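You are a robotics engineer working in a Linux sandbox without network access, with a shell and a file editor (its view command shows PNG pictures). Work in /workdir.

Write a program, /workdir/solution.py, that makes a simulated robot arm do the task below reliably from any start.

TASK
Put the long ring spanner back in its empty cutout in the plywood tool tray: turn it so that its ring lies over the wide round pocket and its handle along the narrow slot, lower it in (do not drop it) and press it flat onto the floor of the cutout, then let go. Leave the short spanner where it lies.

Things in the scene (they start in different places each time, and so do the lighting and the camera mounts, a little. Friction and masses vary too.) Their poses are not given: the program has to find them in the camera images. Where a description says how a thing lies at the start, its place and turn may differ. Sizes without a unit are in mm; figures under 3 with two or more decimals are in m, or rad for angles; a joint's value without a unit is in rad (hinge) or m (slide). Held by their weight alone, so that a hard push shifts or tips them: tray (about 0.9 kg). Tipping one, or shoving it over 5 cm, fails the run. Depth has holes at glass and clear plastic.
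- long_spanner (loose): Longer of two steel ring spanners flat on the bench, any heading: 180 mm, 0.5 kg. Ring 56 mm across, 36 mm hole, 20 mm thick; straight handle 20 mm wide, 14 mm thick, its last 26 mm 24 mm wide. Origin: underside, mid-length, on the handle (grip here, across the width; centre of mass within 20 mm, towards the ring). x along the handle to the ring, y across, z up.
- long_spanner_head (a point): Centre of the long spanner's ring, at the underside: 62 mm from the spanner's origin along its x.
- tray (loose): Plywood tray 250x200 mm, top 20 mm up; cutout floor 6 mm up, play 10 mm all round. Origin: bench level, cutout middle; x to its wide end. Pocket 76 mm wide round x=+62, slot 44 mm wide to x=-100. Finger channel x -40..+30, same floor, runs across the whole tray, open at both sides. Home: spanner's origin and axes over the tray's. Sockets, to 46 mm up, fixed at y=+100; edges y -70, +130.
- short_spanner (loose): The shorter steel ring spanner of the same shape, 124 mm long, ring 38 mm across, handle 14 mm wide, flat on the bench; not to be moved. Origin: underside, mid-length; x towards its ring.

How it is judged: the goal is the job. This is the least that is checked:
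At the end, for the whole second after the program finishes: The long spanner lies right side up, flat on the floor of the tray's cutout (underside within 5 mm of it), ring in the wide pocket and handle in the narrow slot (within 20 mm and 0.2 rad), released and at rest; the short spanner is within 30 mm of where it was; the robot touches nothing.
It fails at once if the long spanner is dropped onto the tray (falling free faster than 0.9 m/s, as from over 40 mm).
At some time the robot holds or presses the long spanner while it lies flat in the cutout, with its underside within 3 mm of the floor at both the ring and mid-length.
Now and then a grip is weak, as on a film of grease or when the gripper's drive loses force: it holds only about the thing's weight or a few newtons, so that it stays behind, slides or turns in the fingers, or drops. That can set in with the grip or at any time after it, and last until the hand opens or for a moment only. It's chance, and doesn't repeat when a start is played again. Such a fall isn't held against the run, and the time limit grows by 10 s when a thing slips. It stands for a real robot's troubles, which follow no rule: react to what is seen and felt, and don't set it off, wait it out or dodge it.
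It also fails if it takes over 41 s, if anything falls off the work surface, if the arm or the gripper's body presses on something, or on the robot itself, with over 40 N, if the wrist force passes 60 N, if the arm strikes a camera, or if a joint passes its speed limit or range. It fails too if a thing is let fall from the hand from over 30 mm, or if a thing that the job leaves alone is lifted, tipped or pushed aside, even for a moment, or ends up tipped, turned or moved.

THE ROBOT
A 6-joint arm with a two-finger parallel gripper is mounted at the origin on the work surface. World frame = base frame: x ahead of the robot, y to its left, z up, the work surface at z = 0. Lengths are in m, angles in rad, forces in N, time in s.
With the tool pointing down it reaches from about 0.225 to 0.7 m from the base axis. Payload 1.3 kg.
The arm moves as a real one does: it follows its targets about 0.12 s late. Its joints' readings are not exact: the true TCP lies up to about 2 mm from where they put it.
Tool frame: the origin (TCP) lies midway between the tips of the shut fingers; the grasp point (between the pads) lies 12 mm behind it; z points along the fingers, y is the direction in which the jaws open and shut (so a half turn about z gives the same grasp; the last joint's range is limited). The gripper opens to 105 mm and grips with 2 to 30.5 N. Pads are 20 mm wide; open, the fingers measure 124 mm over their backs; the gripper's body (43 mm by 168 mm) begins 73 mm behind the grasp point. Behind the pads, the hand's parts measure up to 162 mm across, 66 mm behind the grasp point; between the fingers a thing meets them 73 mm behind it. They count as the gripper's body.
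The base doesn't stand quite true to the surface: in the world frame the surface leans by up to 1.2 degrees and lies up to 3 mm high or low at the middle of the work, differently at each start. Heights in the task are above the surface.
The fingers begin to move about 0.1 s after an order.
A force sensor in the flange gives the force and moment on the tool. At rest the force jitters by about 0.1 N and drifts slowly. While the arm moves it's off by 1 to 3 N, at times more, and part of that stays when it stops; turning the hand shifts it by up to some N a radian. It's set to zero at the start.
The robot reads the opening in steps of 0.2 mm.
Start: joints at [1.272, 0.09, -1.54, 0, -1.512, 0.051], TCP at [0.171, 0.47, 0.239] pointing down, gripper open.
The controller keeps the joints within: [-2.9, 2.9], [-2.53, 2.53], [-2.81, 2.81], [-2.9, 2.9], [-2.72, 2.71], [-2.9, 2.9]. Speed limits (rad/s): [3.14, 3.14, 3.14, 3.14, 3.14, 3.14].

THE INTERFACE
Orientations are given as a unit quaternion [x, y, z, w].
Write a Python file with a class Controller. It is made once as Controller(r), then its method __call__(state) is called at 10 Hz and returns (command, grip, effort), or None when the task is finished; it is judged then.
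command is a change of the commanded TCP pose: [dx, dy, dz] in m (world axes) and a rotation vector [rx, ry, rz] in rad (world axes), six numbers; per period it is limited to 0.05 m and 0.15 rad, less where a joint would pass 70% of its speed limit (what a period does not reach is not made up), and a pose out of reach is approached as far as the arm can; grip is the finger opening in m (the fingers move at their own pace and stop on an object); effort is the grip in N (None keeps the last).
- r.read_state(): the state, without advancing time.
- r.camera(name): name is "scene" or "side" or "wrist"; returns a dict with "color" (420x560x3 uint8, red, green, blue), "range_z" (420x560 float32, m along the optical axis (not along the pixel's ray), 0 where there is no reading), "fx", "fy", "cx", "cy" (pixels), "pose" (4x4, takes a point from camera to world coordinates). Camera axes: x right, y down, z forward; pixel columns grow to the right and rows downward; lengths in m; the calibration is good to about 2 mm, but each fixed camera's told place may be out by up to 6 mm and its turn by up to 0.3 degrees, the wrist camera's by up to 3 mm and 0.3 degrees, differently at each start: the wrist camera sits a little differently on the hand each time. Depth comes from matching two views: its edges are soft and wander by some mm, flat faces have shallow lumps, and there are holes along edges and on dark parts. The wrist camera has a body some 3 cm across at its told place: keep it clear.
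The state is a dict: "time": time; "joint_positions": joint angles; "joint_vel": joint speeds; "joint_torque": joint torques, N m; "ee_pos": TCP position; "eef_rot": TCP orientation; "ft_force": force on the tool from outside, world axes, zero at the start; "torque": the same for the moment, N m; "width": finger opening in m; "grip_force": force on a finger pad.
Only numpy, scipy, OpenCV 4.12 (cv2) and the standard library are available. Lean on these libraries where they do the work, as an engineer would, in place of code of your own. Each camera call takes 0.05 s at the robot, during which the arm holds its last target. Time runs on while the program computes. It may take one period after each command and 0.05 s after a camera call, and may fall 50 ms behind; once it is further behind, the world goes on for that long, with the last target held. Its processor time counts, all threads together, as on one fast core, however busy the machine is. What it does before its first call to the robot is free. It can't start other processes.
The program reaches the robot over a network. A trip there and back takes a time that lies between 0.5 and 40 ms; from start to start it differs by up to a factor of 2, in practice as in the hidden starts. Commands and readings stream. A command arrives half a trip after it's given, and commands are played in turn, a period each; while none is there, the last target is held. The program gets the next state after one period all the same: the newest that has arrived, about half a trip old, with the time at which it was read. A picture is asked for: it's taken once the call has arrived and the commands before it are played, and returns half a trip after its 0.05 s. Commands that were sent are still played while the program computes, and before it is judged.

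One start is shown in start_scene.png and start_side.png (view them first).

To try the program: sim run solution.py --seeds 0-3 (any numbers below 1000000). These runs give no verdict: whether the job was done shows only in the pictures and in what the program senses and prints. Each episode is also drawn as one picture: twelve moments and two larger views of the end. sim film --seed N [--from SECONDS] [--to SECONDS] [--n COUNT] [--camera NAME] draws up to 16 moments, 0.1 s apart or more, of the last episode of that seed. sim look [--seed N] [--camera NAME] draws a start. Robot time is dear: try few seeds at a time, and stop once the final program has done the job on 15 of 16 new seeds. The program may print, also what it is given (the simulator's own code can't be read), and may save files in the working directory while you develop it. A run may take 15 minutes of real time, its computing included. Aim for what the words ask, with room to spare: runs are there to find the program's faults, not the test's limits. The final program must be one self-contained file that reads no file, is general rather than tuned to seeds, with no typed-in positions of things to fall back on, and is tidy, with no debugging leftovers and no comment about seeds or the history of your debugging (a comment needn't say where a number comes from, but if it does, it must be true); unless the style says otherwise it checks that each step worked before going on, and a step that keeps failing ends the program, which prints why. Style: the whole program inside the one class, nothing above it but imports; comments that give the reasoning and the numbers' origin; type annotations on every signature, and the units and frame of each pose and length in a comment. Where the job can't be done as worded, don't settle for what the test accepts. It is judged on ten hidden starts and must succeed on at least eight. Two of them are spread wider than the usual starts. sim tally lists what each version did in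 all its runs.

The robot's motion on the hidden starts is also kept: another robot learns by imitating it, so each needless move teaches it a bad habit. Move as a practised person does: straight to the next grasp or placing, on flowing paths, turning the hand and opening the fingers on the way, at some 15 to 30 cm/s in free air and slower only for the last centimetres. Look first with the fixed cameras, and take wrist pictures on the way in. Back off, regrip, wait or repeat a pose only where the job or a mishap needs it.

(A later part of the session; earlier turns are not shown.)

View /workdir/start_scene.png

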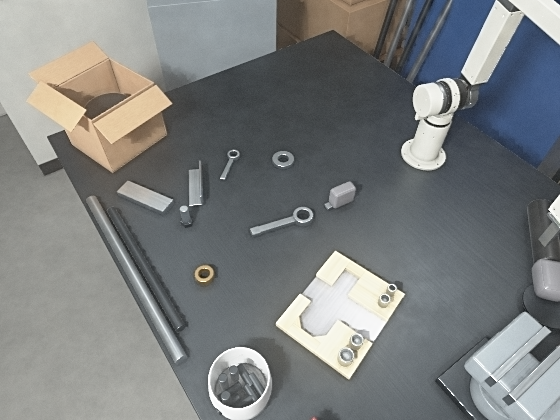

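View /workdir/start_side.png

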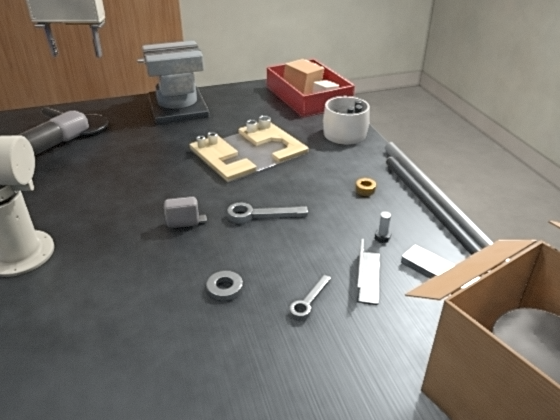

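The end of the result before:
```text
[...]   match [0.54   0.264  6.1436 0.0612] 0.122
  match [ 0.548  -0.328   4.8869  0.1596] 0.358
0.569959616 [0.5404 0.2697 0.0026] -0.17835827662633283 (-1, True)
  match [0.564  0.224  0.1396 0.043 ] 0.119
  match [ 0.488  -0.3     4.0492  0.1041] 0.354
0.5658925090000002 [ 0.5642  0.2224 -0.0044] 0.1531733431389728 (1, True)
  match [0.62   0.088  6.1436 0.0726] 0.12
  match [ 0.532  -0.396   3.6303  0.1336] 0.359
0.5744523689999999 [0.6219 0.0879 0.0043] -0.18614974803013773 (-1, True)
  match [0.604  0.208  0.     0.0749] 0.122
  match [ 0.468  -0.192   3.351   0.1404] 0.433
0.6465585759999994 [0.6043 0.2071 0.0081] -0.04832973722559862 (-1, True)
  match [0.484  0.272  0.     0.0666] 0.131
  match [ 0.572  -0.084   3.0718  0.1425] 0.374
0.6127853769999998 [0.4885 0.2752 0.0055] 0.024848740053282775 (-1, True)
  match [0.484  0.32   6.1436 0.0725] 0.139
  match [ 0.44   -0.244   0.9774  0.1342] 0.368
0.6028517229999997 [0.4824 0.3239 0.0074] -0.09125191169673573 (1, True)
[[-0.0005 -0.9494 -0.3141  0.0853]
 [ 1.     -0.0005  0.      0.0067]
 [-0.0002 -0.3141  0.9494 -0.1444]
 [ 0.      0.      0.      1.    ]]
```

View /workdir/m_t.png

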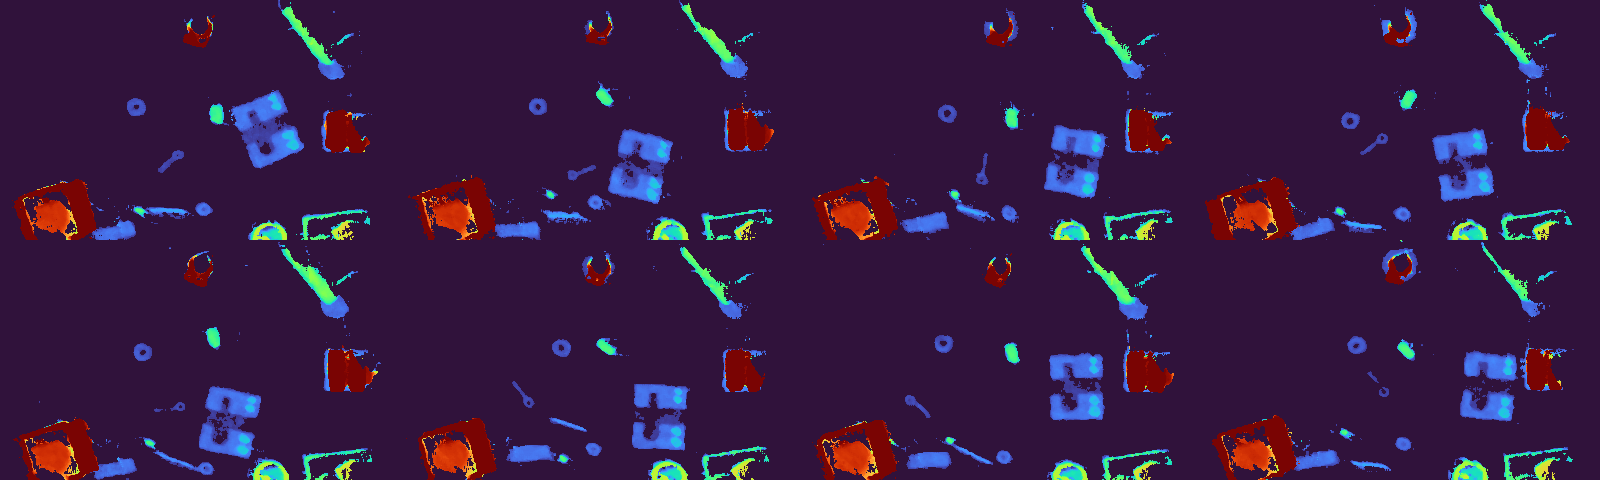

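```bash
cd /workdir; mkdir -p logs; cat > harness.py <<'E'

import pickle, time, os
np.set_printoptions(precision=4,suppress=True,linewidth=170)
Base=Controller
class Spy:
    def __init__(s,r): s.r=r; s.pics=[]
    def read_state(s): return s.r.read_state()
    def camera(s,n):
        p=s.r.camera(n); s.pics.append((n,s.r.read_state()['time'],p)); return p
def brief(T):
    return np.r_[T[:3,3]*1000,Rotation.from_matrix(T[:3,:3]).as_euler('ZYX')].round(3)
class Controller(Base):
    def __init__(s,r):
        s.log=[]; super().__init__(Spy(r))
    def _fit(s,points,solid,guess,*a,**k):
        t=time.process_time(); r=super()._fit(points,solid,guess,*a,**k)
        print(f"{s.state['time']:.2f} fit {solid.__name__[1:5]} moved",brief(np.linalg.inv(guess)@r[0]),r[1:],f'{time.process_time()-t:.3f}s'); return r
    def _match(s,*a,**k):
        r=super()._match(*a,**k); print('match',np.array(r)); return r
    def _is_seated(s,p):
        r=super()._is_seated(p); print(f"{s.state['time']:.2f} seated",r,brief(np.linalg.inv(s._home())@p)); return r
    def tamper(s,out): return out
    def __call__(s,st):
        t=time.process_time(); out=super().__call__(st)
        s.log.append(dict(st,stance=s.stance.copy(),meas=s._stance_of(s._tcp(),s.stance[3]),grip=s.grip,cpu=time.process_time()-t,h=s._height(s._tcp())))
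        if out is None:
            name=f"logs/{s.tray[0,3]*1000:.0f}_{s.tray[1,3]*1000:.0f}.pkl"; print(name,'max q6',max(abs(l['joint_positions'][5]) for l in s.log).round(3))
            pickle.dump((s.log,s.robot.pics),open(name,'wb'))
            return None
        return s.tamper(out)
E
cat > show.py <<'E'
import pickle,sys,numpy as np,cv2
np.set_printoptions(precision=1,suppress=True,linewidth=200,floatmode='fixed')
L,P=pickle.load(open(sys.argv[1],'rb'));a,b=(float(x) for x in sys.argv[2:4]) if len(sys.argv)>2 else (0,99)
for l in L:
  if a<=l['time']<=b: print(f"{l['time']:5.2f}",l['stance'][:4]*1000,'err',(l['meas']-l['stance'])*1000,f"h{l['h']*1000:.1f} F",l['ft_force'],f"w{l['width']*1000:.1f} g{l['grip_force']:.1f} cpu{l['cpu']:.2f}")
W=[p for n,t,p in P if n=='wrist'][1:]
def dv(p):
    z=p['range_z'];m=cv2.applyColorMap(np.clip((z-.08)/.25*255,0,255).astype('u1'),cv2.COLORMAP_TURBO);m[z==0]=0;return m
cv2.imwrite('m_w.png',np.hstack([np.vstack([p['color'][...,::-1],dv(p)]) for p in W[-6:]]))
E
cat solution.py harness.py > dev.py; sim run dev.py --seeds 0-1; ls pics logs
```

```text
seed 0: ran (15.37 s, 0.75 s of it while the program computed)
  peaks (forces smoothed over 0.04 s; joint_speed as a share of its limit): {'wrist_N': 7.7, 'joint_speed': 0.29}
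  printed:
    match [0.556  0.128  6.0039 0.0528]
    match [ 0.54   -0.348   2.5133  0.1666]
    0.06 fit tray moved [0.09  3.496 0.687 0.037 0.    0.   ] (3860,) 0.024s
    4.87 fit span moved [-0.138  2.435  0.265 -0.034  0.     0.   ] (1157,) 0.012s
    6.43 seated False [  97.567 -471.8     -6.421    2.721    0.       0.   ]
    11.13 seated False [-29.72  -33.965  86.615  -0.155   0.001   0.001]
    11.13 fit span moved [ 0.043  1.452 -0.073 -0.004  0.006 -0.007] (1833,) 0.016s
    11.13 fit tray moved [ 6.021  1.981 -2.167  0.008  0.     0.   ] (9200,) 0.016s
    12.89 fit span moved [ 0.197 -0.031 -0.02   0.006 -0.005 -0.012] (1871,) 0.008s
    12.89 fit tray moved [ 0.029  0.099 -0.033 -0.     0.    -0.   ] (15939,) 0.012s
    12.89 seated True [ 1.976  1.451  0.374  0.007 -0.007 -0.009]
    13.95 fit tray moved [-0.376 -0.526  0.209 -0.001  0.     0.   ] (9752,) 0.016s
    13.95 fit span moved [ 2.083  1.959  0.099  0.003  0.    -0.   ] (1276,) 0.016s
    13.95 seated True [ 2.083  1.959  0.099  0.003  0.    -0.   ]
    Done: the spanner lies flat in its cutout.
    logs/563_132.pkl max q6 2.665
seed 1: ran (15.34 s, 0.64 s of it while the program computed)
  peaks (forces smoothed over 0.04 s; joint_speed as a share of its limit): {'wrist_N': 9.06, 'joint_speed': 0.31}
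  printed:
    match [0.428  0.24   0.4189 0.0612]
    match [ 0.604  -0.308   3.351   0.1507]
    0.06 fit tray moved [ 0.44   0.311  1.529 -0.008  0.     0.   ] (4220,) 0.028s
    5.11 fit span moved [ 4.262  2.826  0.176 -0.002  0.     0.   ] (804,) 0.008s
    6.67 seated False [ -62.63  -574.935   -7.353    2.938    0.       0.   ]
    11.27 seated False [-32.174 -25.743  85.468  -0.15   -0.005  -0.   ]
    11.27 fit span moved [ 1.259  1.491 -0.105 -0.004  0.007  0.005] (1959,) 0.008s
    11.27 fit tray moved [-0.839  3.535 -2.124  0.005  0.     0.   ] (9262,) 0.008s
    12.93 fit span moved [-0.078 -0.179  0.067  0.005  0.007  0.003] (2022,) 0.012s
    12.93 fit tray moved [-0.109 -0.539 -0.072  0.002  0.     0.   ] (14907,) 0.012s
    12.93 seated True [ 2.408  0.953 -0.133  0.004 -0.001  0.003]
    13.98 fit tray moved [ 0.243  0.551  0.062  0.001  0.    -0.   ] (10063,) 0.012s
    13.98 fit span moved [ 2.205  0.409 -0.194  0.002  0.     0.   ] (1246,) 0.004s
    13.98 seated True [ 2.205  0.409 -0.194  0.002  0.     0.   ]
    Done: the spanner lies flat in its cutout.
    logs/426_243.pkl max q6 2.494
seed 0 drawn, picture: /workdir/pics/film_10_0.png
seed 1 drawn, picture: /workdir/pics/film_10_1.png
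2 run
logs:
426_243.pkl
563_132.pkl

pics:
film_10_0.png
film_10_1.png
```

```bash
cd /workdir; python3 show.py logs/563_132.pkl
```

View /workdir/pics/film_10_0.png

View /workdir/m_w.png

```text
 0.06 [ 171.5  467.7  237.0 1218.4] err [-0.4  1.4  0.2  2.6 -0.1  0.0] h225.9 F [0.1 0.0 0.0] w105.1 g0.0 cpu0.83
 0.97 [ 173.3  461.8  236.2 1207.3] err [-2.2  7.3  0.9 13.7 -0.2 -0.0] h225.9 F [-0.1 -0.3  0.1] w105.1 g0.0 cpu0.00
 1.07 [ 177.2  448.9  234.5 1182.9] err [-5.9 19.5  2.5 36.9 -0.6  0.0] h225.8 F [-0.3  1.0  0.1] w92.6 g0.0 cpu0.00
 1.17 [ 183.0  429.1  231.9 1145.4] err [-10.1  34.1   4.4  63.8  -0.6  -0.2] h225.2 F [ 0.1  0.7 -0.6] w71.1 g0.0 cpu0.00
 1.27 [ 189.9  405.0  228.7 1099.3] err [-13.3  46.2   6.3  87.2  -0.5  -0.4] h224.0 F [-0.5  1.0 -0.1] w48.6 g0.0 cpu0.00
 1.37 [ 196.9  379.8  225.3 1050.7] err [-14.7  53.1   7.4 101.2  -0.8  -0.5] h222.0 F [-0.0  2.9 -1.0] w41.1 g0.0 cpu0.00
 1.47 [ 203.6  354.8  221.9 1002.0] err [-14.7  54.9   7.9 106.2  -1.2  -0.6] h219.5 F [ 0.8  0.2 -0.5] w40.2 g0.0 cpu0.00
 1.57 [210.0 330.3 218.5 953.3] err [-14.1  54.5   8.1 107.3  -1.3  -0.8] h216.6 F [ 0.0  0.1 -0.0] w40.0 g0.0 cpu0.00
 1.67 [216.2 306.2 215.1 904.7] err [-13.4  53.6   8.2 107.4  -1.2  -1.0] h213.7 F [ 2.2 -1.0  0.1] w40.0 g0.0 cpu0.00
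 1.77 [222.0 282.6 211.7 856.0] err [-12.7  52.6   8.3 107.4  -0.9  -1.5] h210.8 F [ 1.2  1.7 -1.2] w40.0 g0.0 cpu0.00
 1.87 [227.7 259.5 208.3 807.3] err [-11.9  51.9   8.4 107.5   0.6  -2.8] h207.8 F [ 2.8 -0.6  0.0] w40.0 g0.0 cpu0.00
 1.97 [233.3 237.1 204.9 758.7] err [-11.5  50.7   8.4 107.3   0.7  -3.0] h204.8 F [ 3.6 -1.7 -0.4] w40.0 g0.0 cpu0.00
 2.07 [238.7 215.3 201.5 710.0] err [-11.2  49.3   8.4 105.4   0.7  -3.1] h201.8 F [ 2.9 -1.7 -0.7] w40.0 g0.0 cpu0.00
 2.17 [244.2 194.2 198.1 661.3] err [-11.1  47.8   8.5 105.4   0.7  -3.3] h198.8 F [ 2.1 -1.0 -0.7] w40.0 g0.0 cpu0.00
 2.27 [249.9 173.7 194.7 612.7] err [-11.2  46.4   8.5 105.5   0.7  -3.5] h195.8 F [ 2.9 -0.5  0.9] w40.0 g0.0 cpu0.00
 2.37 [255.7 153.9 191.3 564.0] err [-11.5  45.0   8.5 105.5   0.7  -3.8] h192.7 F [ 2.6 -1.4 -0.7] w40.0 g0.0 cpu0.00
 2.47 [261.9 134.7 187.9 515.3] err [-12.1  43.7   8.6 105.5   0.6  -4.0] h189.7 F [ 3.7 -1.2  0.1] w40.0 g0.0 cpu0.00
 2.57 [268.5 115.9 184.5 466.7] err [-12.8  42.5   8.6 105.5   0.5  -4.2] h186.6 F [ 4.0 -2.4  0.6] w40.0 g0.0 cpu0.00
 2.67 [275.6  97.6 181.1 418.0] err [-14.1  41.2   8.6 105.5  -0.4  -3.2] h183.6 F [ 4.1 -2.1 -0.4] w40.0 g0.0 cpu0.00
 2.77 [283.3  79.6 177.7 369.3] err [-15.5  40.4   8.7 105.4  -0.8  -2.6] h180.5 F [ 5.7 -0.6 -1.5] w40.0 g0.0 cpu0.00
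 2.87 [291.5  61.7 174.3 320.7] err [-16.7  39.9   8.8 105.3  -0.7  -3.2] h177.6 F [ 4.6 -3.7  0.1] w40.0 g0.0 cpu0.00
 2.97 [300.4  43.9 170.9 272.0] err [-17.9  39.7  10.4 105.3   1.0  -8.1] h176.0 F [ 5.3 -2.6  1.0] w40.0 g0.0 cpu0.00
 3.07 [310.0  26.0 167.5 223.3] err [-19.7  39.5  10.2 105.3   0.6  -8.5] h172.7 F [ 4.9 -2.6  0.6] w40.0 g0.0 cpu0.00
 3.17 [320.1   8.0 164.1 174.7] err [-22.5  39.4   8.2 105.2  -0.8  -4.4] h167.7 F [ 4.2 -3.9 -1.2] w40.0 g0.0 cpu0.00
 3.27 [330.8 -10.3 160.7 126.0] err [-24.0  39.9   8.1 105.1  -1.1  -4.0] h164.4 F [ 5.7 -4.2  0.9] w40.0 g0.0 cpu0.00
 3.37 [342.0 -28.9 157.3  77.3] err [-25.3  40.7   8.3 105.1  -1.3  -4.1] h161.5 F [ 5.1 -5.8 -0.2] w40.0 g0.0 cpu0.00
 3.47 [353.7 -47.8 153.9  28.7] err [-26.5  41.5   8.4 105.0  -1.5  -4.1] h158.5 F [ 5.2 -4.7 -0.1] w40.0 g0.0 cpu0.00
 3.57 [365.9 -67.2 150.5 -20.0] err [-27.5  42.5   8.6 105.0  -1.7  -4.1] h155.6 F [ 5.6 -6.9 -0.2] w40.0 g0.0 cpu0.00
 3.67 [378.4 -87.0 147.1 -68.7] err [-28.5  43.5   8.8 104.9  -1.9  -4.0] h152.7 F [ 5.0 -5.6 -0.5] w40.0 g0.0 cpu0.00
 3.77 [ 391.2 -107.3  143.7 -117.3] err [-29.3  44.6   8.9 104.9  -2.1  -3.9] h149.8 F [ 6.0 -6.5  0.5] w40.0 g0.0 cpu0.00
 3.87 [ 404.2 -128.0  140.3 -166.0] err [-29.9  45.7   9.1 105.8  -2.3  -3.9] h147.0 F [ 6.7 -5.7 -0.7] w40.0 g0.0 cpu0.00
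 3.97 [ 417.5 -149.1  136.9 -214.7] err [-30.5  46.8   9.3 107.1  -2.4  -3.7] h144.1 F [ 5.4 -6.5 -0.8] w40.0 g0.0 cpu0.00
 4.07 [ 431.0 -170.7  133.5 -263.3] err [-30.9  47.9   9.5 107.0  -2.5  -3.6] h141.2 F [ 5.9 -7.6  1.8] w40.0 g0.0 cpu0.00
 4.17 [ 444.6 -192.7  130.1 -312.0] err [-31.2  48.9   9.7 107.0  -2.7  -3.5] h138.4 F [ 5.5 -9.3 -0.1] w40.0 g0.0 cpu0.00
 4.27 [ 458.3 -215.1  126.7 -360.7] err [-31.4  49.8   9.9 107.0  -2.8  -3.4] h135.6 F [ 6.2 -8.8  0.6] w40.0 g0.0 cpu0.00
 4.37 [ 472.0 -237.8  123.3 -409.3] err [-31.6  50.7  10.1 107.0  -2.9  -3.3] h132.7 F [ 4.4 -7.4 -0.9] w40.0 g0.0 cpu0.00
 4.47 [ 485.7 -260.8  119.9 -458.0] err [-31.5  51.4  10.3 107.0  -3.1  -3.3] h129.9 F [ 5.5 -6.7 -1.6] w40.0 g0.0 cpu0.00
 4.57 [ 499.5 -284.1  116.5 -506.7] err [-30.9  51.9  10.5 107.0  -4.1  -5.1] h127.1 F [ 6.7 -8.1 -1.0] w40.0 g0.0 cpu0.00
 4.67 [ 512.4 -306.4  113.3 -552.7] err [-30.1  51.2  10.5 104.4  -4.3  -4.9] h124.3 F [  5.7 -10.7  -1.0] w40.0 g0.0 cpu0.00
 4.77 [ 522.9 -324.7  110.7 -590.3] err [-26.8  46.4   9.9  93.6  -4.4  -4.8] h121.4 F [  3.9 -11.4   0.4] w40.0 g0.0 cpu0.00
 4.87 [ 529.6 -336.9  106.6 -619.3] err [-20.5  36.3  10.8  77.0  -4.4  -4.8] h116.8 F [  6.1 -10.7   0.3] w40.0 g0.0 cpu0.03
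 5.03 [ 532.2 -343.0   97.3 -642.9] err [-10.3  19.1  15.6  52.6  -3.7  -3.7] h112.7 F [  5.4 -10.0  -0.5] w40.0 g0.0 cpu0.00
 5.13 [ 532.5 -344.9   81.6 -657.9] err [-5.1 11.7 28.3 44.2 -4.3 -4.9] h109.9 F [  4.0 -10.9  -1.1] w40.0 g0.0 cpu0.00
 5.23 [ 532.4 -345.2   61.6 -662.7] err [-1.5  4.8 40.0 25.7 -4.0 -4.4] h101.6 F [  5.8 -11.7   0.5] w40.0 g0.0 cpu0.00
 5.33 [ 532.4 -345.2   41.5 -662.7] err [ 0.9  1.0 45.9  9.6 -4.6 -6.2] h87.6 F [  5.3 -10.9   0.1] w40.0 g0.0 cpu0.00
 5.43 [ 532.4 -345.2   26.0 -662.7] err [ 1.9 -0.2 43.3  2.6 -5.4 -7.3] h69.6 F [  4.9 -10.7  -0.0] w40.0 g0.0 cpu0.00
 5.53 [ 532.4 -345.2   16.5 -662.7] err [ 1.5 -0.0 32.8  0.9 -4.2 -5.7] h49.5 F [  5.4 -10.9   0.6] w40.0 g0.0 cpu0.00
 5.63 [ 532.4 -345.2   11.1 -662.7] err [ 1.1  0.3 21.5  0.5 -3.2 -4.3] h32.8 F [ 3.9 -9.9 -0.3] w40.0 g0.0 cpu0.00
 5.73 [ 532.4 -345.2    7.1 -662.7] err [ 0.7  0.5 13.9  0.2 -2.4 -3.0] h21.2 F [  6.0 -11.1   1.0] w40.0 g0.0 cpu0.00
 5.83 [ 532.4 -345.2    4.1 -662.7] err [ 0.7  0.6 10.2  0.1 -2.3 -2.9] h14.4 F [  5.3 -10.9  -0.4] w40.0 g0.0 cpu0.00
 5.93 [ 532.4 -345.2    3.1 -662.7] err [ 0.7  0.5  6.8 -0.0 -2.4 -3.2] h10.1 F [  5.8 -10.3   0.4] w40.0 g0.0 cpu0.00
 6.03 [ 532.4 -345.2    3.1 -662.7] err [ 0.5  0.4  3.6 -0.4 -2.2 -2.9] h6.8 F [  5.2 -10.4   0.0] w40.0 g0.0 cpu0.00
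 6.13 [ 532.4 -345.2    3.1 -662.7] err [ 0.3  0.5  1.9 -0.5 -1.9 -2.4] h5.1 F [  4.7 -10.5  -0.3] w40.0 g0.0 cpu0.00
 6.23 [ 532.4 -345.2    3.1 -662.7] err [ 0.3  0.5  1.6 -0.5 -2.0 -2.5] h4.8 F [  5.0 -10.5  -0.0] w40.0 g0.0 cpu0.00
 6.33 [ 532.4 -345.2    3.1 -662.7] err [ 0.4  0.5  1.6 -0.5 -1.9 -2.7] h4.8 F [  5.2 -10.5  -0.2] w27.5 g0.0 cpu0.00
 6.43 [ 532.4 -345.2    6.4 -662.7] err [ 0.5  0.6 -1.8 -0.9 -1.4 -3.1] h4.8 F [  5.1 -10.6   0.1] w19.6 g30.0 cpu0.01
 6.53 [ 532.4 -345.2   17.9 -662.7] err [  0.5   0.6 -13.3  -0.9  -1.4  -3.1] h4.8 F [  5.2 -10.6   0.2] w19.6 g30.0 cpu0.00
 6.63 [ 532.4 -345.2   37.5 -662.7] err [ -0.8   1.3 -32.8  -0.9   1.1   1.1] h4.8 F [  6.1 -11.2  -2.5] w19.6 g30.0 cpu0.00
 6.73 [ 532.4 -345.2   60.5 -662.7] err [ -4.6   3.6 -51.4  -0.8   8.2  12.6] h9.1 F [  4.8 -11.0  -6.9] w19.6 g30.0 cpu0.00
 6.83 [ 531.5 -344.0   80.0 -658.0] err [ -4.4   2.9 -54.0  -5.2   9.3  14.3] h26.2 F [  5.5 -11.2  -5.9] w19.6 g30.0 cpu0.00
 6.93 [ 527.8 -338.9   91.6 -638.2] err [  1.1  -3.2 -41.8 -24.6   6.6   9.5] h49.9 F [  5.2 -10.4  -4.1] w19.6 g30.0 cpu0.00
 7.03 [ 519.6 -327.7   95.0 -594.7] err [  9.2 -14.2 -24.4 -63.8   4.6   6.0] h70.7 F [  6.5 -12.1  -4.3] w19.6 g30.0 cpu0.00
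 7.13 [ 506.8 -310.8   95.1 -527.7] err [  20.4  -29.0   -8.2 -113.1    0.1   -0.8] h87.0 F [  5.3 -11.2  -2.8] w19.6 g30.0 cpu0.00
 7.23 [ 491.0 -290.7   95.3 -445.5] err [  29.5  -39.9   -0.4 -155.7   -1.3   -2.9] h94.8 F [ 5.7 -9.3 -4.8] w19.6 g30.0 cpu0.00
 7.33 [ 474.2 -270.1   95.4 -358.6] err [  33.9  -44.5   -0.2 -180.8    0.1   -0.3] h94.9 F [  6.7 -11.0  -5.5] w19.6 g30.0 cpu0.00
 7.43 [ 457.5 -250.3   95.6 -271.7] err [  35.1  -44.7   -0.6 -189.8    1.0    1.9] h94.3 F [ 5.3 -8.1 -5.3] w19.6 g30.0 cpu0.00
 7.53 [ 440.9 -231.3   95.7 -184.8] err [  35.2  -43.2   -0.4 -191.7    1.0    2.4] h94.3 F [ 6.1 -7.6 -5.7] w19.6 g30.0 cpu0.00
 7.63 [ 424.6 -213.3   95.9  -97.9] err [  34.8  -41.2   -0.1 -191.9    0.9    2.3] h94.4 F [ 5.2 -7.9 -5.9] w19.6 g30.0 cpu0.00
 7.73 [ 408.7 -196.2   96.1  -11.1] err [  34.2  -39.1    0.1 -191.9    0.9    2.0] h94.4 F [ 5.2 -5.8 -4.9] w19.6 g30.0 cpu0.00
 7.83 [ 393.3 -180.1   96.2   75.8] err [  33.3  -37.0    0.3 -191.9    1.0    1.8] h94.4 F [ 6.3 -5.6 -5.1] w19.6 g30.0 cpu0.00
 7.93 [ 378.5 -165.0   96.4  162.7] err [  32.1  -34.9    0.5 -191.9    1.0    1.6] h94.4 F [ 5.5 -3.3 -3.9] w19.6 g30.0 cpu0.00
 8.03 [ 364.5 -150.9   96.5  249.6] err [  30.7  -32.7    0.6 -192.0    1.1    1.4] h94.3 F [ 5.5 -6.3 -6.0] w19.6 g30.0 cpu0.00
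 8.13 [ 351.4 -137.7   96.7  336.5] err [  29.4  -30.7    0.7 -192.0    0.6   -0.2] h94.3 F [ 4.8 -5.4 -5.4] w19.6 g30.0 cpu0.00
 8.23 [ 339.3 -125.5   96.9  423.4] err [  27.7  -28.6    0.8 -192.0    0.5   -1.0] h94.3 F [ 5.1 -4.0 -4.0] w19.6 g30.0 cpu0.00
 8.33 [ 328.3 -114.2   97.0  510.2] err [  25.5  -26.5    0.9 -192.0    0.6   -1.1] h94.3 F [ 5.4 -5.9 -4.3] w19.6 g30.0 cpu0.00
 8.43 [ 318.4 -103.9   97.2  597.1] err [  23.1  -24.5    0.9 -192.0    0.7   -1.2] h94.3 F [ 3.5 -4.2 -5.1] w19.6 g30.0 cpu0.00
 8.53 [309.9 -94.4  97.3 684.0] err [  20.5  -22.6    1.0 -192.0    0.9   -1.3] h94.3 F [ 4.3 -1.5 -6.0] w19.6 g30.0 cpu0.00
 8.63 [302.7 -85.6  97.5 770.9] err [  17.7  -20.8    1.0 -192.0    1.0   -1.4] h94.3 F [ 4.4 -4.1 -6.6] w19.6 g30.0 cpu0.00
 8.73 [296.9 -77.6  97.6 857.8] err [  14.7  -19.1    1.1 -192.1    1.1   -1.5] h94.3 F [ 4.8 -1.4 -4.3] w19.6 g30.0 cpu0.00
 8.83 [292.7 -70.1  97.8 944.7] err [  11.6  -17.6    1.1 -192.0    1.2   -1.6] h94.3 F [ 2.6 -1.0 -6.3] w19.6 g30.0 cpu0.00
 8.93 [ 290.0  -63.3   98.0 1031.6] err [   8.3  -16.3    1.1 -192.1    1.3   -1.7] h94.4 F [ 0.3 -0.9 -4.7] w19.6 g30.0 cpu0.00
 9.03 [ 288.9  -56.8   98.1 1118.4] err [   5.0  -15.2    1.2 -192.1    1.4   -1.7] h94.4 F [ 1.8 -1.8 -3.0] w19.6 g30.0 cpu0.00
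 9.13 [ 289.5  -50.8   98.3 1205.3] err [   1.5  -14.3    1.2 -192.0    1.5   -1.8] h94.5 F [ 1.6 -0.8 -4.4] w19.6 g30.0 cpu0.00
 9.23 [ 291.7  -45.0   98.4 1292.2] err [  -2.1  -13.6    1.3 -192.0    1.6   -1.8] h94.6 F [ 0.3  0.1 -5.7] w19.6 g30.0 cpu0.00
 9.33 [ 295.6  -39.3   98.6 1379.1] err [  -5.6  -13.2    1.3 -192.0    1.7   -1.8] h94.7 F [ 0.7 -0.2 -5.8] w19.6 g30.0 cpu0.00
 9.43 [ 301.0  -33.6   98.8 1466.0] err [ -10.1  -12.9    1.1 -192.0    1.8   -1.5] h94.7 F [-0.5  0.7 -3.9] w19.6 g30.0 cpu0.00
 9.53 [ 308.2  -27.9   98.9 1552.9] err [ -15.3  -12.8    0.4 -192.0    2.0    0.6] h94.0 F [-1.0  0.2 -5.8] w19.6 g30.0 cpu0.00
 9.63 [ 316.8  -22.0   99.1 1639.7] err [ -18.8  -13.1    0.5 -192.0    2.0    0.3] h94.2 F [-0.6 -0.6 -4.6] w19.6 g30.0 cpu0.00
 9.73 [ 327.0  -15.9   99.2 1726.6] err [ -22.1  -13.6    0.7 -192.0    1.9    0.2] h94.6 F [-2.6 -0.0 -5.3] w19.6 g30.0 cpu0.00
 9.83 [ 338.6   -9.3   99.4 1813.5] err [ -25.4  -14.3    0.9 -191.9    1.9    0.4] h94.8 F [-3.3  0.5 -4.7] w19.6 g30.0 cpu0.00
 9.93 [ 351.7   -2.4   99.5 1900.4] err [ -28.5  -15.3    1.0 -192.0    1.9    0.6] h95.1 F [-5.1  0.7 -6.0] w19.6 g30.0 cpu0.00
10.03 [ 365.9    5.2   99.7 1987.3] err [ -31.4  -16.5    1.1 -192.0    1.8    0.8] h95.3 F [-4.0  1.9 -6.7] w19.6 g30.0 cpu0.00
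10.13 [ 381.4   13.3   99.9 2074.2] err [ -34.2  -17.8    1.3 -192.0    1.8    1.0] h95.6 F [-4.4 -0.0 -7.2] w19.6 g30.0 cpu0.00
10.23 [ 398.0   22.1  100.0 2161.0] err [ -36.7  -19.3    1.4 -192.0    1.7    1.3] h95.9 F [-7.7  0.5 -4.8] w19.6 g30.0 cpu0.00
10.33 [ 415.5   31.7  100.2 2247.9] err [ -38.9  -20.9    1.6 -191.9    1.6    1.6] h96.2 F [-5.4 -1.9 -6.1] w19.6 g30.0 cpu0.00
10.43 [ 433.9   42.0  100.3 2334.8] err [ -40.9  -22.6    1.8 -192.0    1.4    1.8] h96.5 F [-6.0 -1.3 -4.9] w19.6 g30.0 cpu0.00
10.53 [ 453.0   53.1  100.5 2421.7] err [ -42.7  -24.5    1.9 -192.0    1.3    2.1] h96.7 F [-6.2 -2.8 -4.1] w19.6 g30.0 cpu0.00
10.63 [ 472.7   65.1  100.7 2508.6] err [ -44.1  -26.3    2.0 -192.0    1.1    2.4] h97.0 F [-5.9 -4.9 -5.0] w19.6 g30.0 cpu0.00
10.73 [ 492.9   77.9  100.8 2595.5] err [ -45.0  -28.2    2.2 -192.0    1.1    1.9] h97.2 F [-7.0 -4.6 -4.9] w19.6 g30.0 cpu0.00
10.83 [ 513.3   91.6  101.0 2682.4] err [ -45.4  -30.1    2.3 -192.1    1.3    0.6] h97.4 F [-8.8 -4.8 -6.0] w19.6 g30.0 cpu0.00
10.93 [ 532.8  105.3  101.1 2764.6] err [ -44.8  -31.2    2.4 -187.5    1.2    0.9] h97.6 F [-7.8 -6.0 -5.9] w19.6 g30.0 cpu0.00
11.03 [ 548.7  117.0  101.2 2831.6] err [ -40.4  -29.5    2.6 -168.4    1.2    1.1] h97.8 F [-7.8 -6.2 -4.5] w19.6 g30.0 cpu0.00
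11.13 [ 559.9  124.7   99.3 2876.7] err [ -31.9  -23.7    4.7 -132.2    0.5    2.0] h97.9 F [-8.9 -6.0 -4.6] w19.6 g30.0 cpu0.05
11.29 [ 566.7  128.0   92.0 2900.8] err [-18.7 -12.3  11.6 -73.9  -1.3   4.8] h97.3 F [-10.0  -6.7  -5.0] w19.6 g30.0 cpu0.00
11.39 [ 570.0  128.5   78.7 2909.8] err [-13.3  -7.0  23.0 -45.7  -3.1   7.2] h95.4 F [-8.5 -6.2 -4.6] w19.6 g30.0 cpu0.00
11.49 [ 570.8  128.4   61.4 2911.5] err [ -6.0  -2.5  34.0 -20.1  -2.2   4.8] h89.2 F [-8.5 -5.5 -6.1] w19.6 g30.0 cpu0.00
11.59 [ 570.8  128.4   44.2 2911.5] err [-1.5 -0.6 38.7 -6.8 -0.5  2.7] h76.6 F [-9.9 -6.1 -5.1] w19.6 g30.0 cpu0.00
11.69 [ 570.8  128.4   30.9 2911.5] err [ 2.0  0.4 37.3 -2.0  1.3 -2.3] h62.0 F [-8.7 -7.8 -3.3] w19.6 g30.0 cpu0.00
11.79 [ 570.8  128.4   23.6 2911.5] err [ 1.9  0.5 27.6 -0.8  1.3 -1.2] h44.9 F [-9.3 -7.1 -5.2] w19.6 g30.0 cpu0.00
11.89 [ 570.8  128.4   20.0 2911.5] err [ 1.0  0.3 16.3 -0.7  0.8  1.4] h30.0 F [-8.2 -7.9 -6.5] w19.6 g30.0 cpu0.00
11.99 [ 570.8  128.4   18.5 2911.5] err [ 0.4  0.1  8.3 -0.7  0.4  3.1] h20.6 F [-8.7 -6.6 -5.8] w19.6 g30.0 cpu0.00
12.09 [ 570.8  128.4   17.0 2911.5] err [ 0.5  0.4  5.5 -0.3  0.4  2.5] h16.2 F [-8.2 -6.3 -5.3] w19.6 g30.0 cpu0.00
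12.19 [ 570.8  128.4   15.5 2911.5] err [ 0.7  0.6  5.2 -0.1  0.8  1.6] h14.4 F [-8.7 -6.7 -5.2] w19.6 g30.0 cpu0.00
12.29 [ 570.8  128.4   14.0 2911.5] err [0.8 0.7 5.3 0.0 0.9 1.2] h13.0 F [-9.0 -6.2 -5.1] w19.6 g30.0 cpu0.00
12.39 [ 570.8  128.4   12.5 2911.5] err [0.6 0.7 5.1 0.1 0.9 1.6] h11.3 F [-9.1 -6.2 -5.1] w19.6 g30.0 cpu0.00
12.49 [ 570.8  128.4   12.0 2911.5] err [0.5 0.7 4.0 0.1 0.8 1.8] h9.7 F [-9.1 -5.8 -1.9] w19.6 g30.0 cpu0.00
12.59 [ 570.8  128.4   11.5 2911.5] err [ 1.2  0.9  4.5  0.2  1.2 -0.1] h9.7 F [-9.9 -6.5  1.2] w19.6 g30.0 cpu0.00
12.69 [ 570.8  128.4   11.0 2911.5] err [ 1.6  1.0  5.0  0.3  1.5 -1.3] h9.7 F [-10.4  -7.0   3.8] w19.6 g30.0 cpu0.00
12.79 [ 570.8  128.4   11.0 2911.5] err [ 1.9  1.1  4.9  0.3  1.7 -2.2] h9.6 F [-10.8  -6.8   6.8] w19.6 g30.0 cpu0.00
12.89 [ 570.8  128.4   11.0 2911.5] err [ 2.1  1.1  4.9  0.3  1.8 -2.8] h9.6 F [-11.1  -7.4   7.6] w19.6 g30.0 cpu0.03
13.05 [ 570.8  128.4   11.0 2911.5] err [ 2.2  1.1  4.9  0.3  1.9 -3.0] h9.6 F [-10.9  -7.4   7.5] w19.6 g30.0 cpu0.00
13.15 [ 570.8  128.4   13.7 2911.5] err [ 1.8  1.1  0.4  0.3  1.6 -1.8] h7.8 F [-8.3 -6.8 -0.1] w32.0 g0.0 cpu0.00
13.25 [ 570.8  128.4   23.4 2911.5] err [  1.2   0.9 -10.3   0.2   1.1   0.1] h6.8 F [-8.9 -6.7  0.1] w39.1 g0.0 cpu0.00
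13.35 [ 570.8  128.4   41.0 2911.5] err [ -0.3   0.5 -27.9   0.3  -0.2   5.3] h6.8 F [-8.1 -6.6  0.3] w39.8 g0.0 cpu0.00
13.45 [ 570.8  128.4   63.6 2911.5] err [ -3.5  -0.3 -45.9   0.5  -2.5  14.6] h11.4 F [-9.3 -5.6  0.2] w40.0 g0.0 cpu0.00
13.55 [ 570.8  128.4   86.3 2911.5] err [ -3.5  -0.2 -52.2   1.1  -2.1  14.5] h27.8 F [-9.2 -5.7 -0.5] w40.0 g0.0 cpu0.00
13.65 [ 570.8  128.4  103.9 2911.5] err [ -2.2   0.2 -47.2   1.5  -1.0  11.2] h50.4 F [-9.7 -6.6 -0.7] w40.0 g0.0 cpu0.00
13.75 [ 570.8  128.4  113.5 2911.5] err [ -1.5   0.5 -34.2   1.5  -0.1   9.0] h73.1 F [-9.1 -6.0  0.6] w40.0 g0.0 cpu0.00
13.85 [ 570.8  128.4  116.3 2911.5] err [ -0.9   0.8 -18.2   1.4   0.7   7.0] h91.8 F [-9.5 -6.5  1.0] w40.0 g0.0 cpu0.00
13.95 [ 570.8  128.4  116.3 2911.5] err [-0.5  0.9 -6.2  0.8  1.2  5.4] h103.7 F [-10.1  -6.7   0.9] w40.0 g0.0 cpu0.05
```

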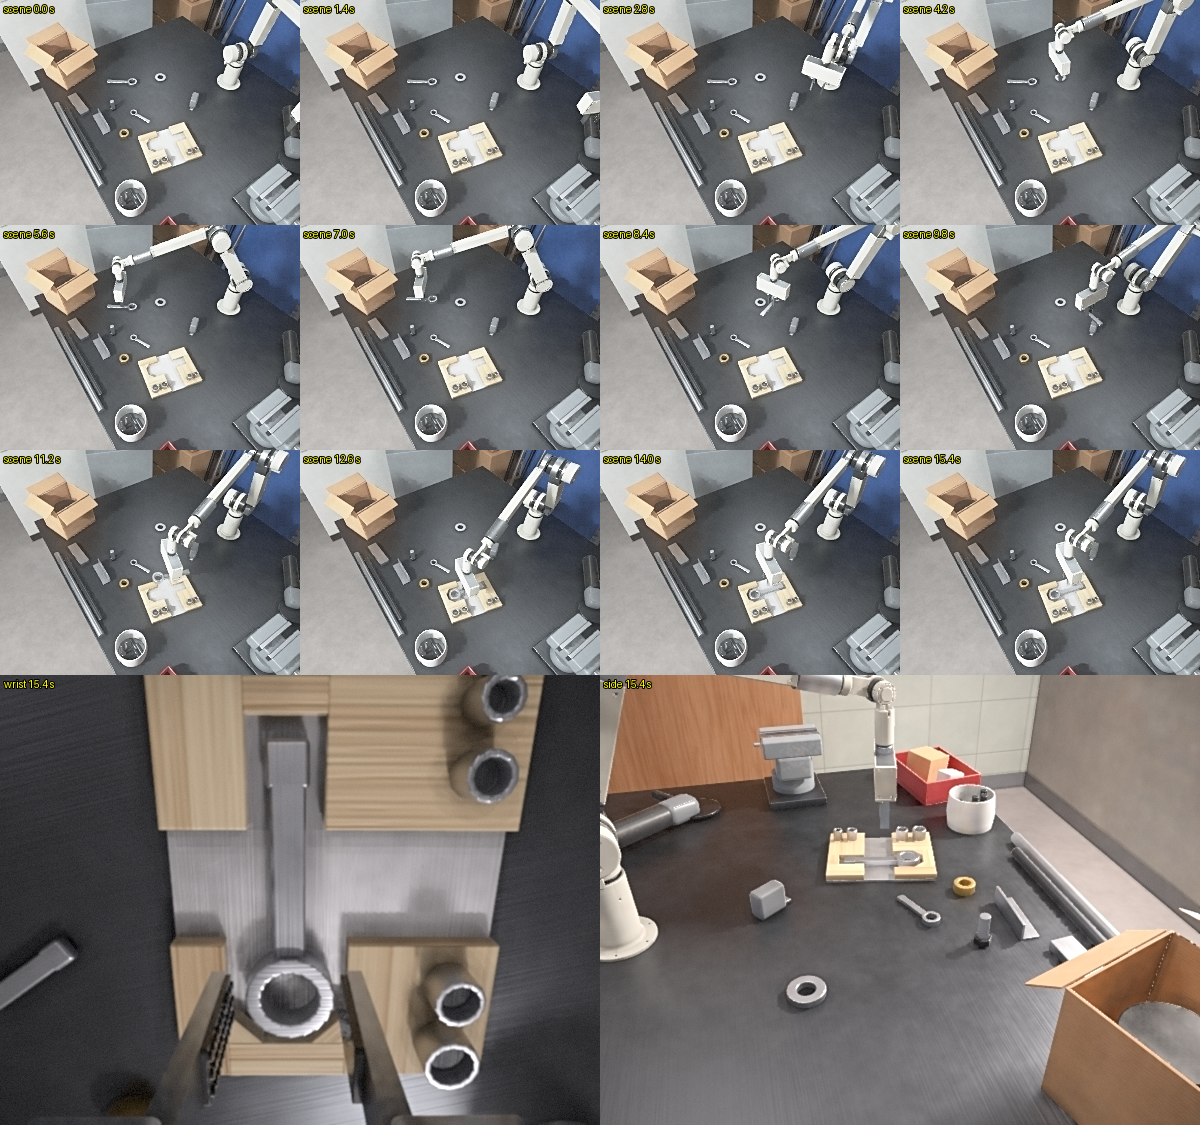

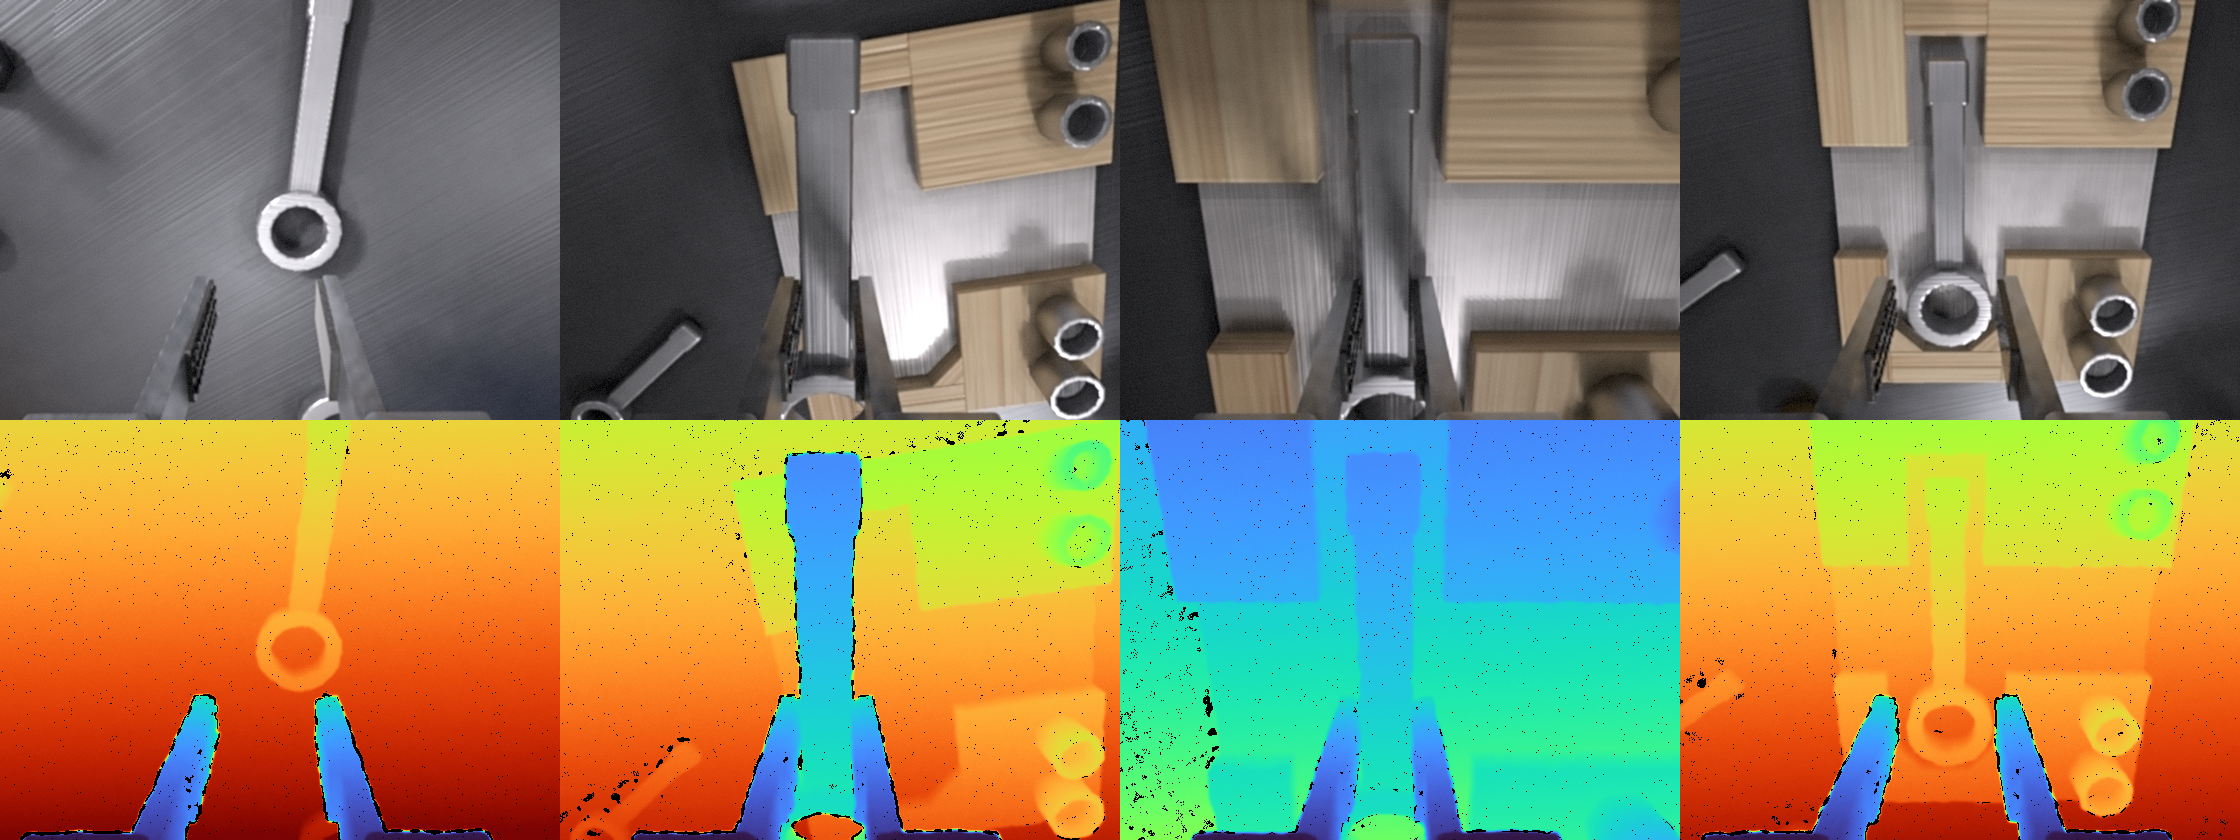

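```bash
cd /workdir; cat > kin.py <<'E'
import pickle,glob,numpy as np
from scipy.optimize import least_squares
from scipy.spatial.transform import Rotation as R
L=sum((pickle.load(open(f,'rb'))[0] for f in glob.glob('logs/*.pkl')),[])
q=np.array([l['joint_positions'] for l in L]);p=np.array([l['ee_pos'] for l in L]);z=R.from_quat([l['eef_rot'] for l in L]).as_matrix()[:,:,2]
print(q.min(0).round(2),q.max(0).round(2))
c,s=np.cos(q[:,0]),np.sin(q[:,0]);r=p[:,0]*c+p[:,1]*s;lat=-p[:,0]*s+p[:,1]*c;zr=z[:,0]*c+z[:,1]*s
print('lat',lat.mean(),lat.std())
def f(v,q,zr,zz):
    a=q[:,1]+v[5];b=q[:,1]-q[:,2]+v[6]
    return v[0]+v[2]*np.sin(a)+v[3]*np.sin(b)+v[4]*zr, v[1]+v[2]*np.cos(a)+v[3]*np.cos(b)+v[4]*zz
for sg in(1,-1):
  qq=q*[1,sg,sg,1,1,1]
  o=least_squares(lambda v:np.r_[f(v,qq,zr,z[:,2])[0]-r,f(v,qq,zr,z[:,2])[1]-p[:,2]],[0,.25,.4,.4,.25,0,0]);print(o.x.round(4),np.abs(o.fun).max())
i=r.argmax();print(r[i],p[i],q[i])
E
python3 kin.py
```

```text
[-0.54 -0.57 -2.34 -0.01 -1.51 -2.67] [ 1.27  0.79 -1.08  0.02 -1.03  2.49]
lat -0.02398719162127873 0.0024833421927688793
[-9.000e-04  2.151e-01  3.287e-01  4.715e-01  2.758e-01 -5.000e-04
  3.000e-04] 0.0006234171165097058
[ 0.8576  0.0643 -0.3021  0.3479 -0.249   0.2668  0.475 ] 0.08811033487324499
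0.6713577324419633 [ 0.59456367 -0.31302633  0.06758152] [-0.44329189  0.72926176 -1.09258818 -0.00913581 -1.33214581  2.49288841]
```

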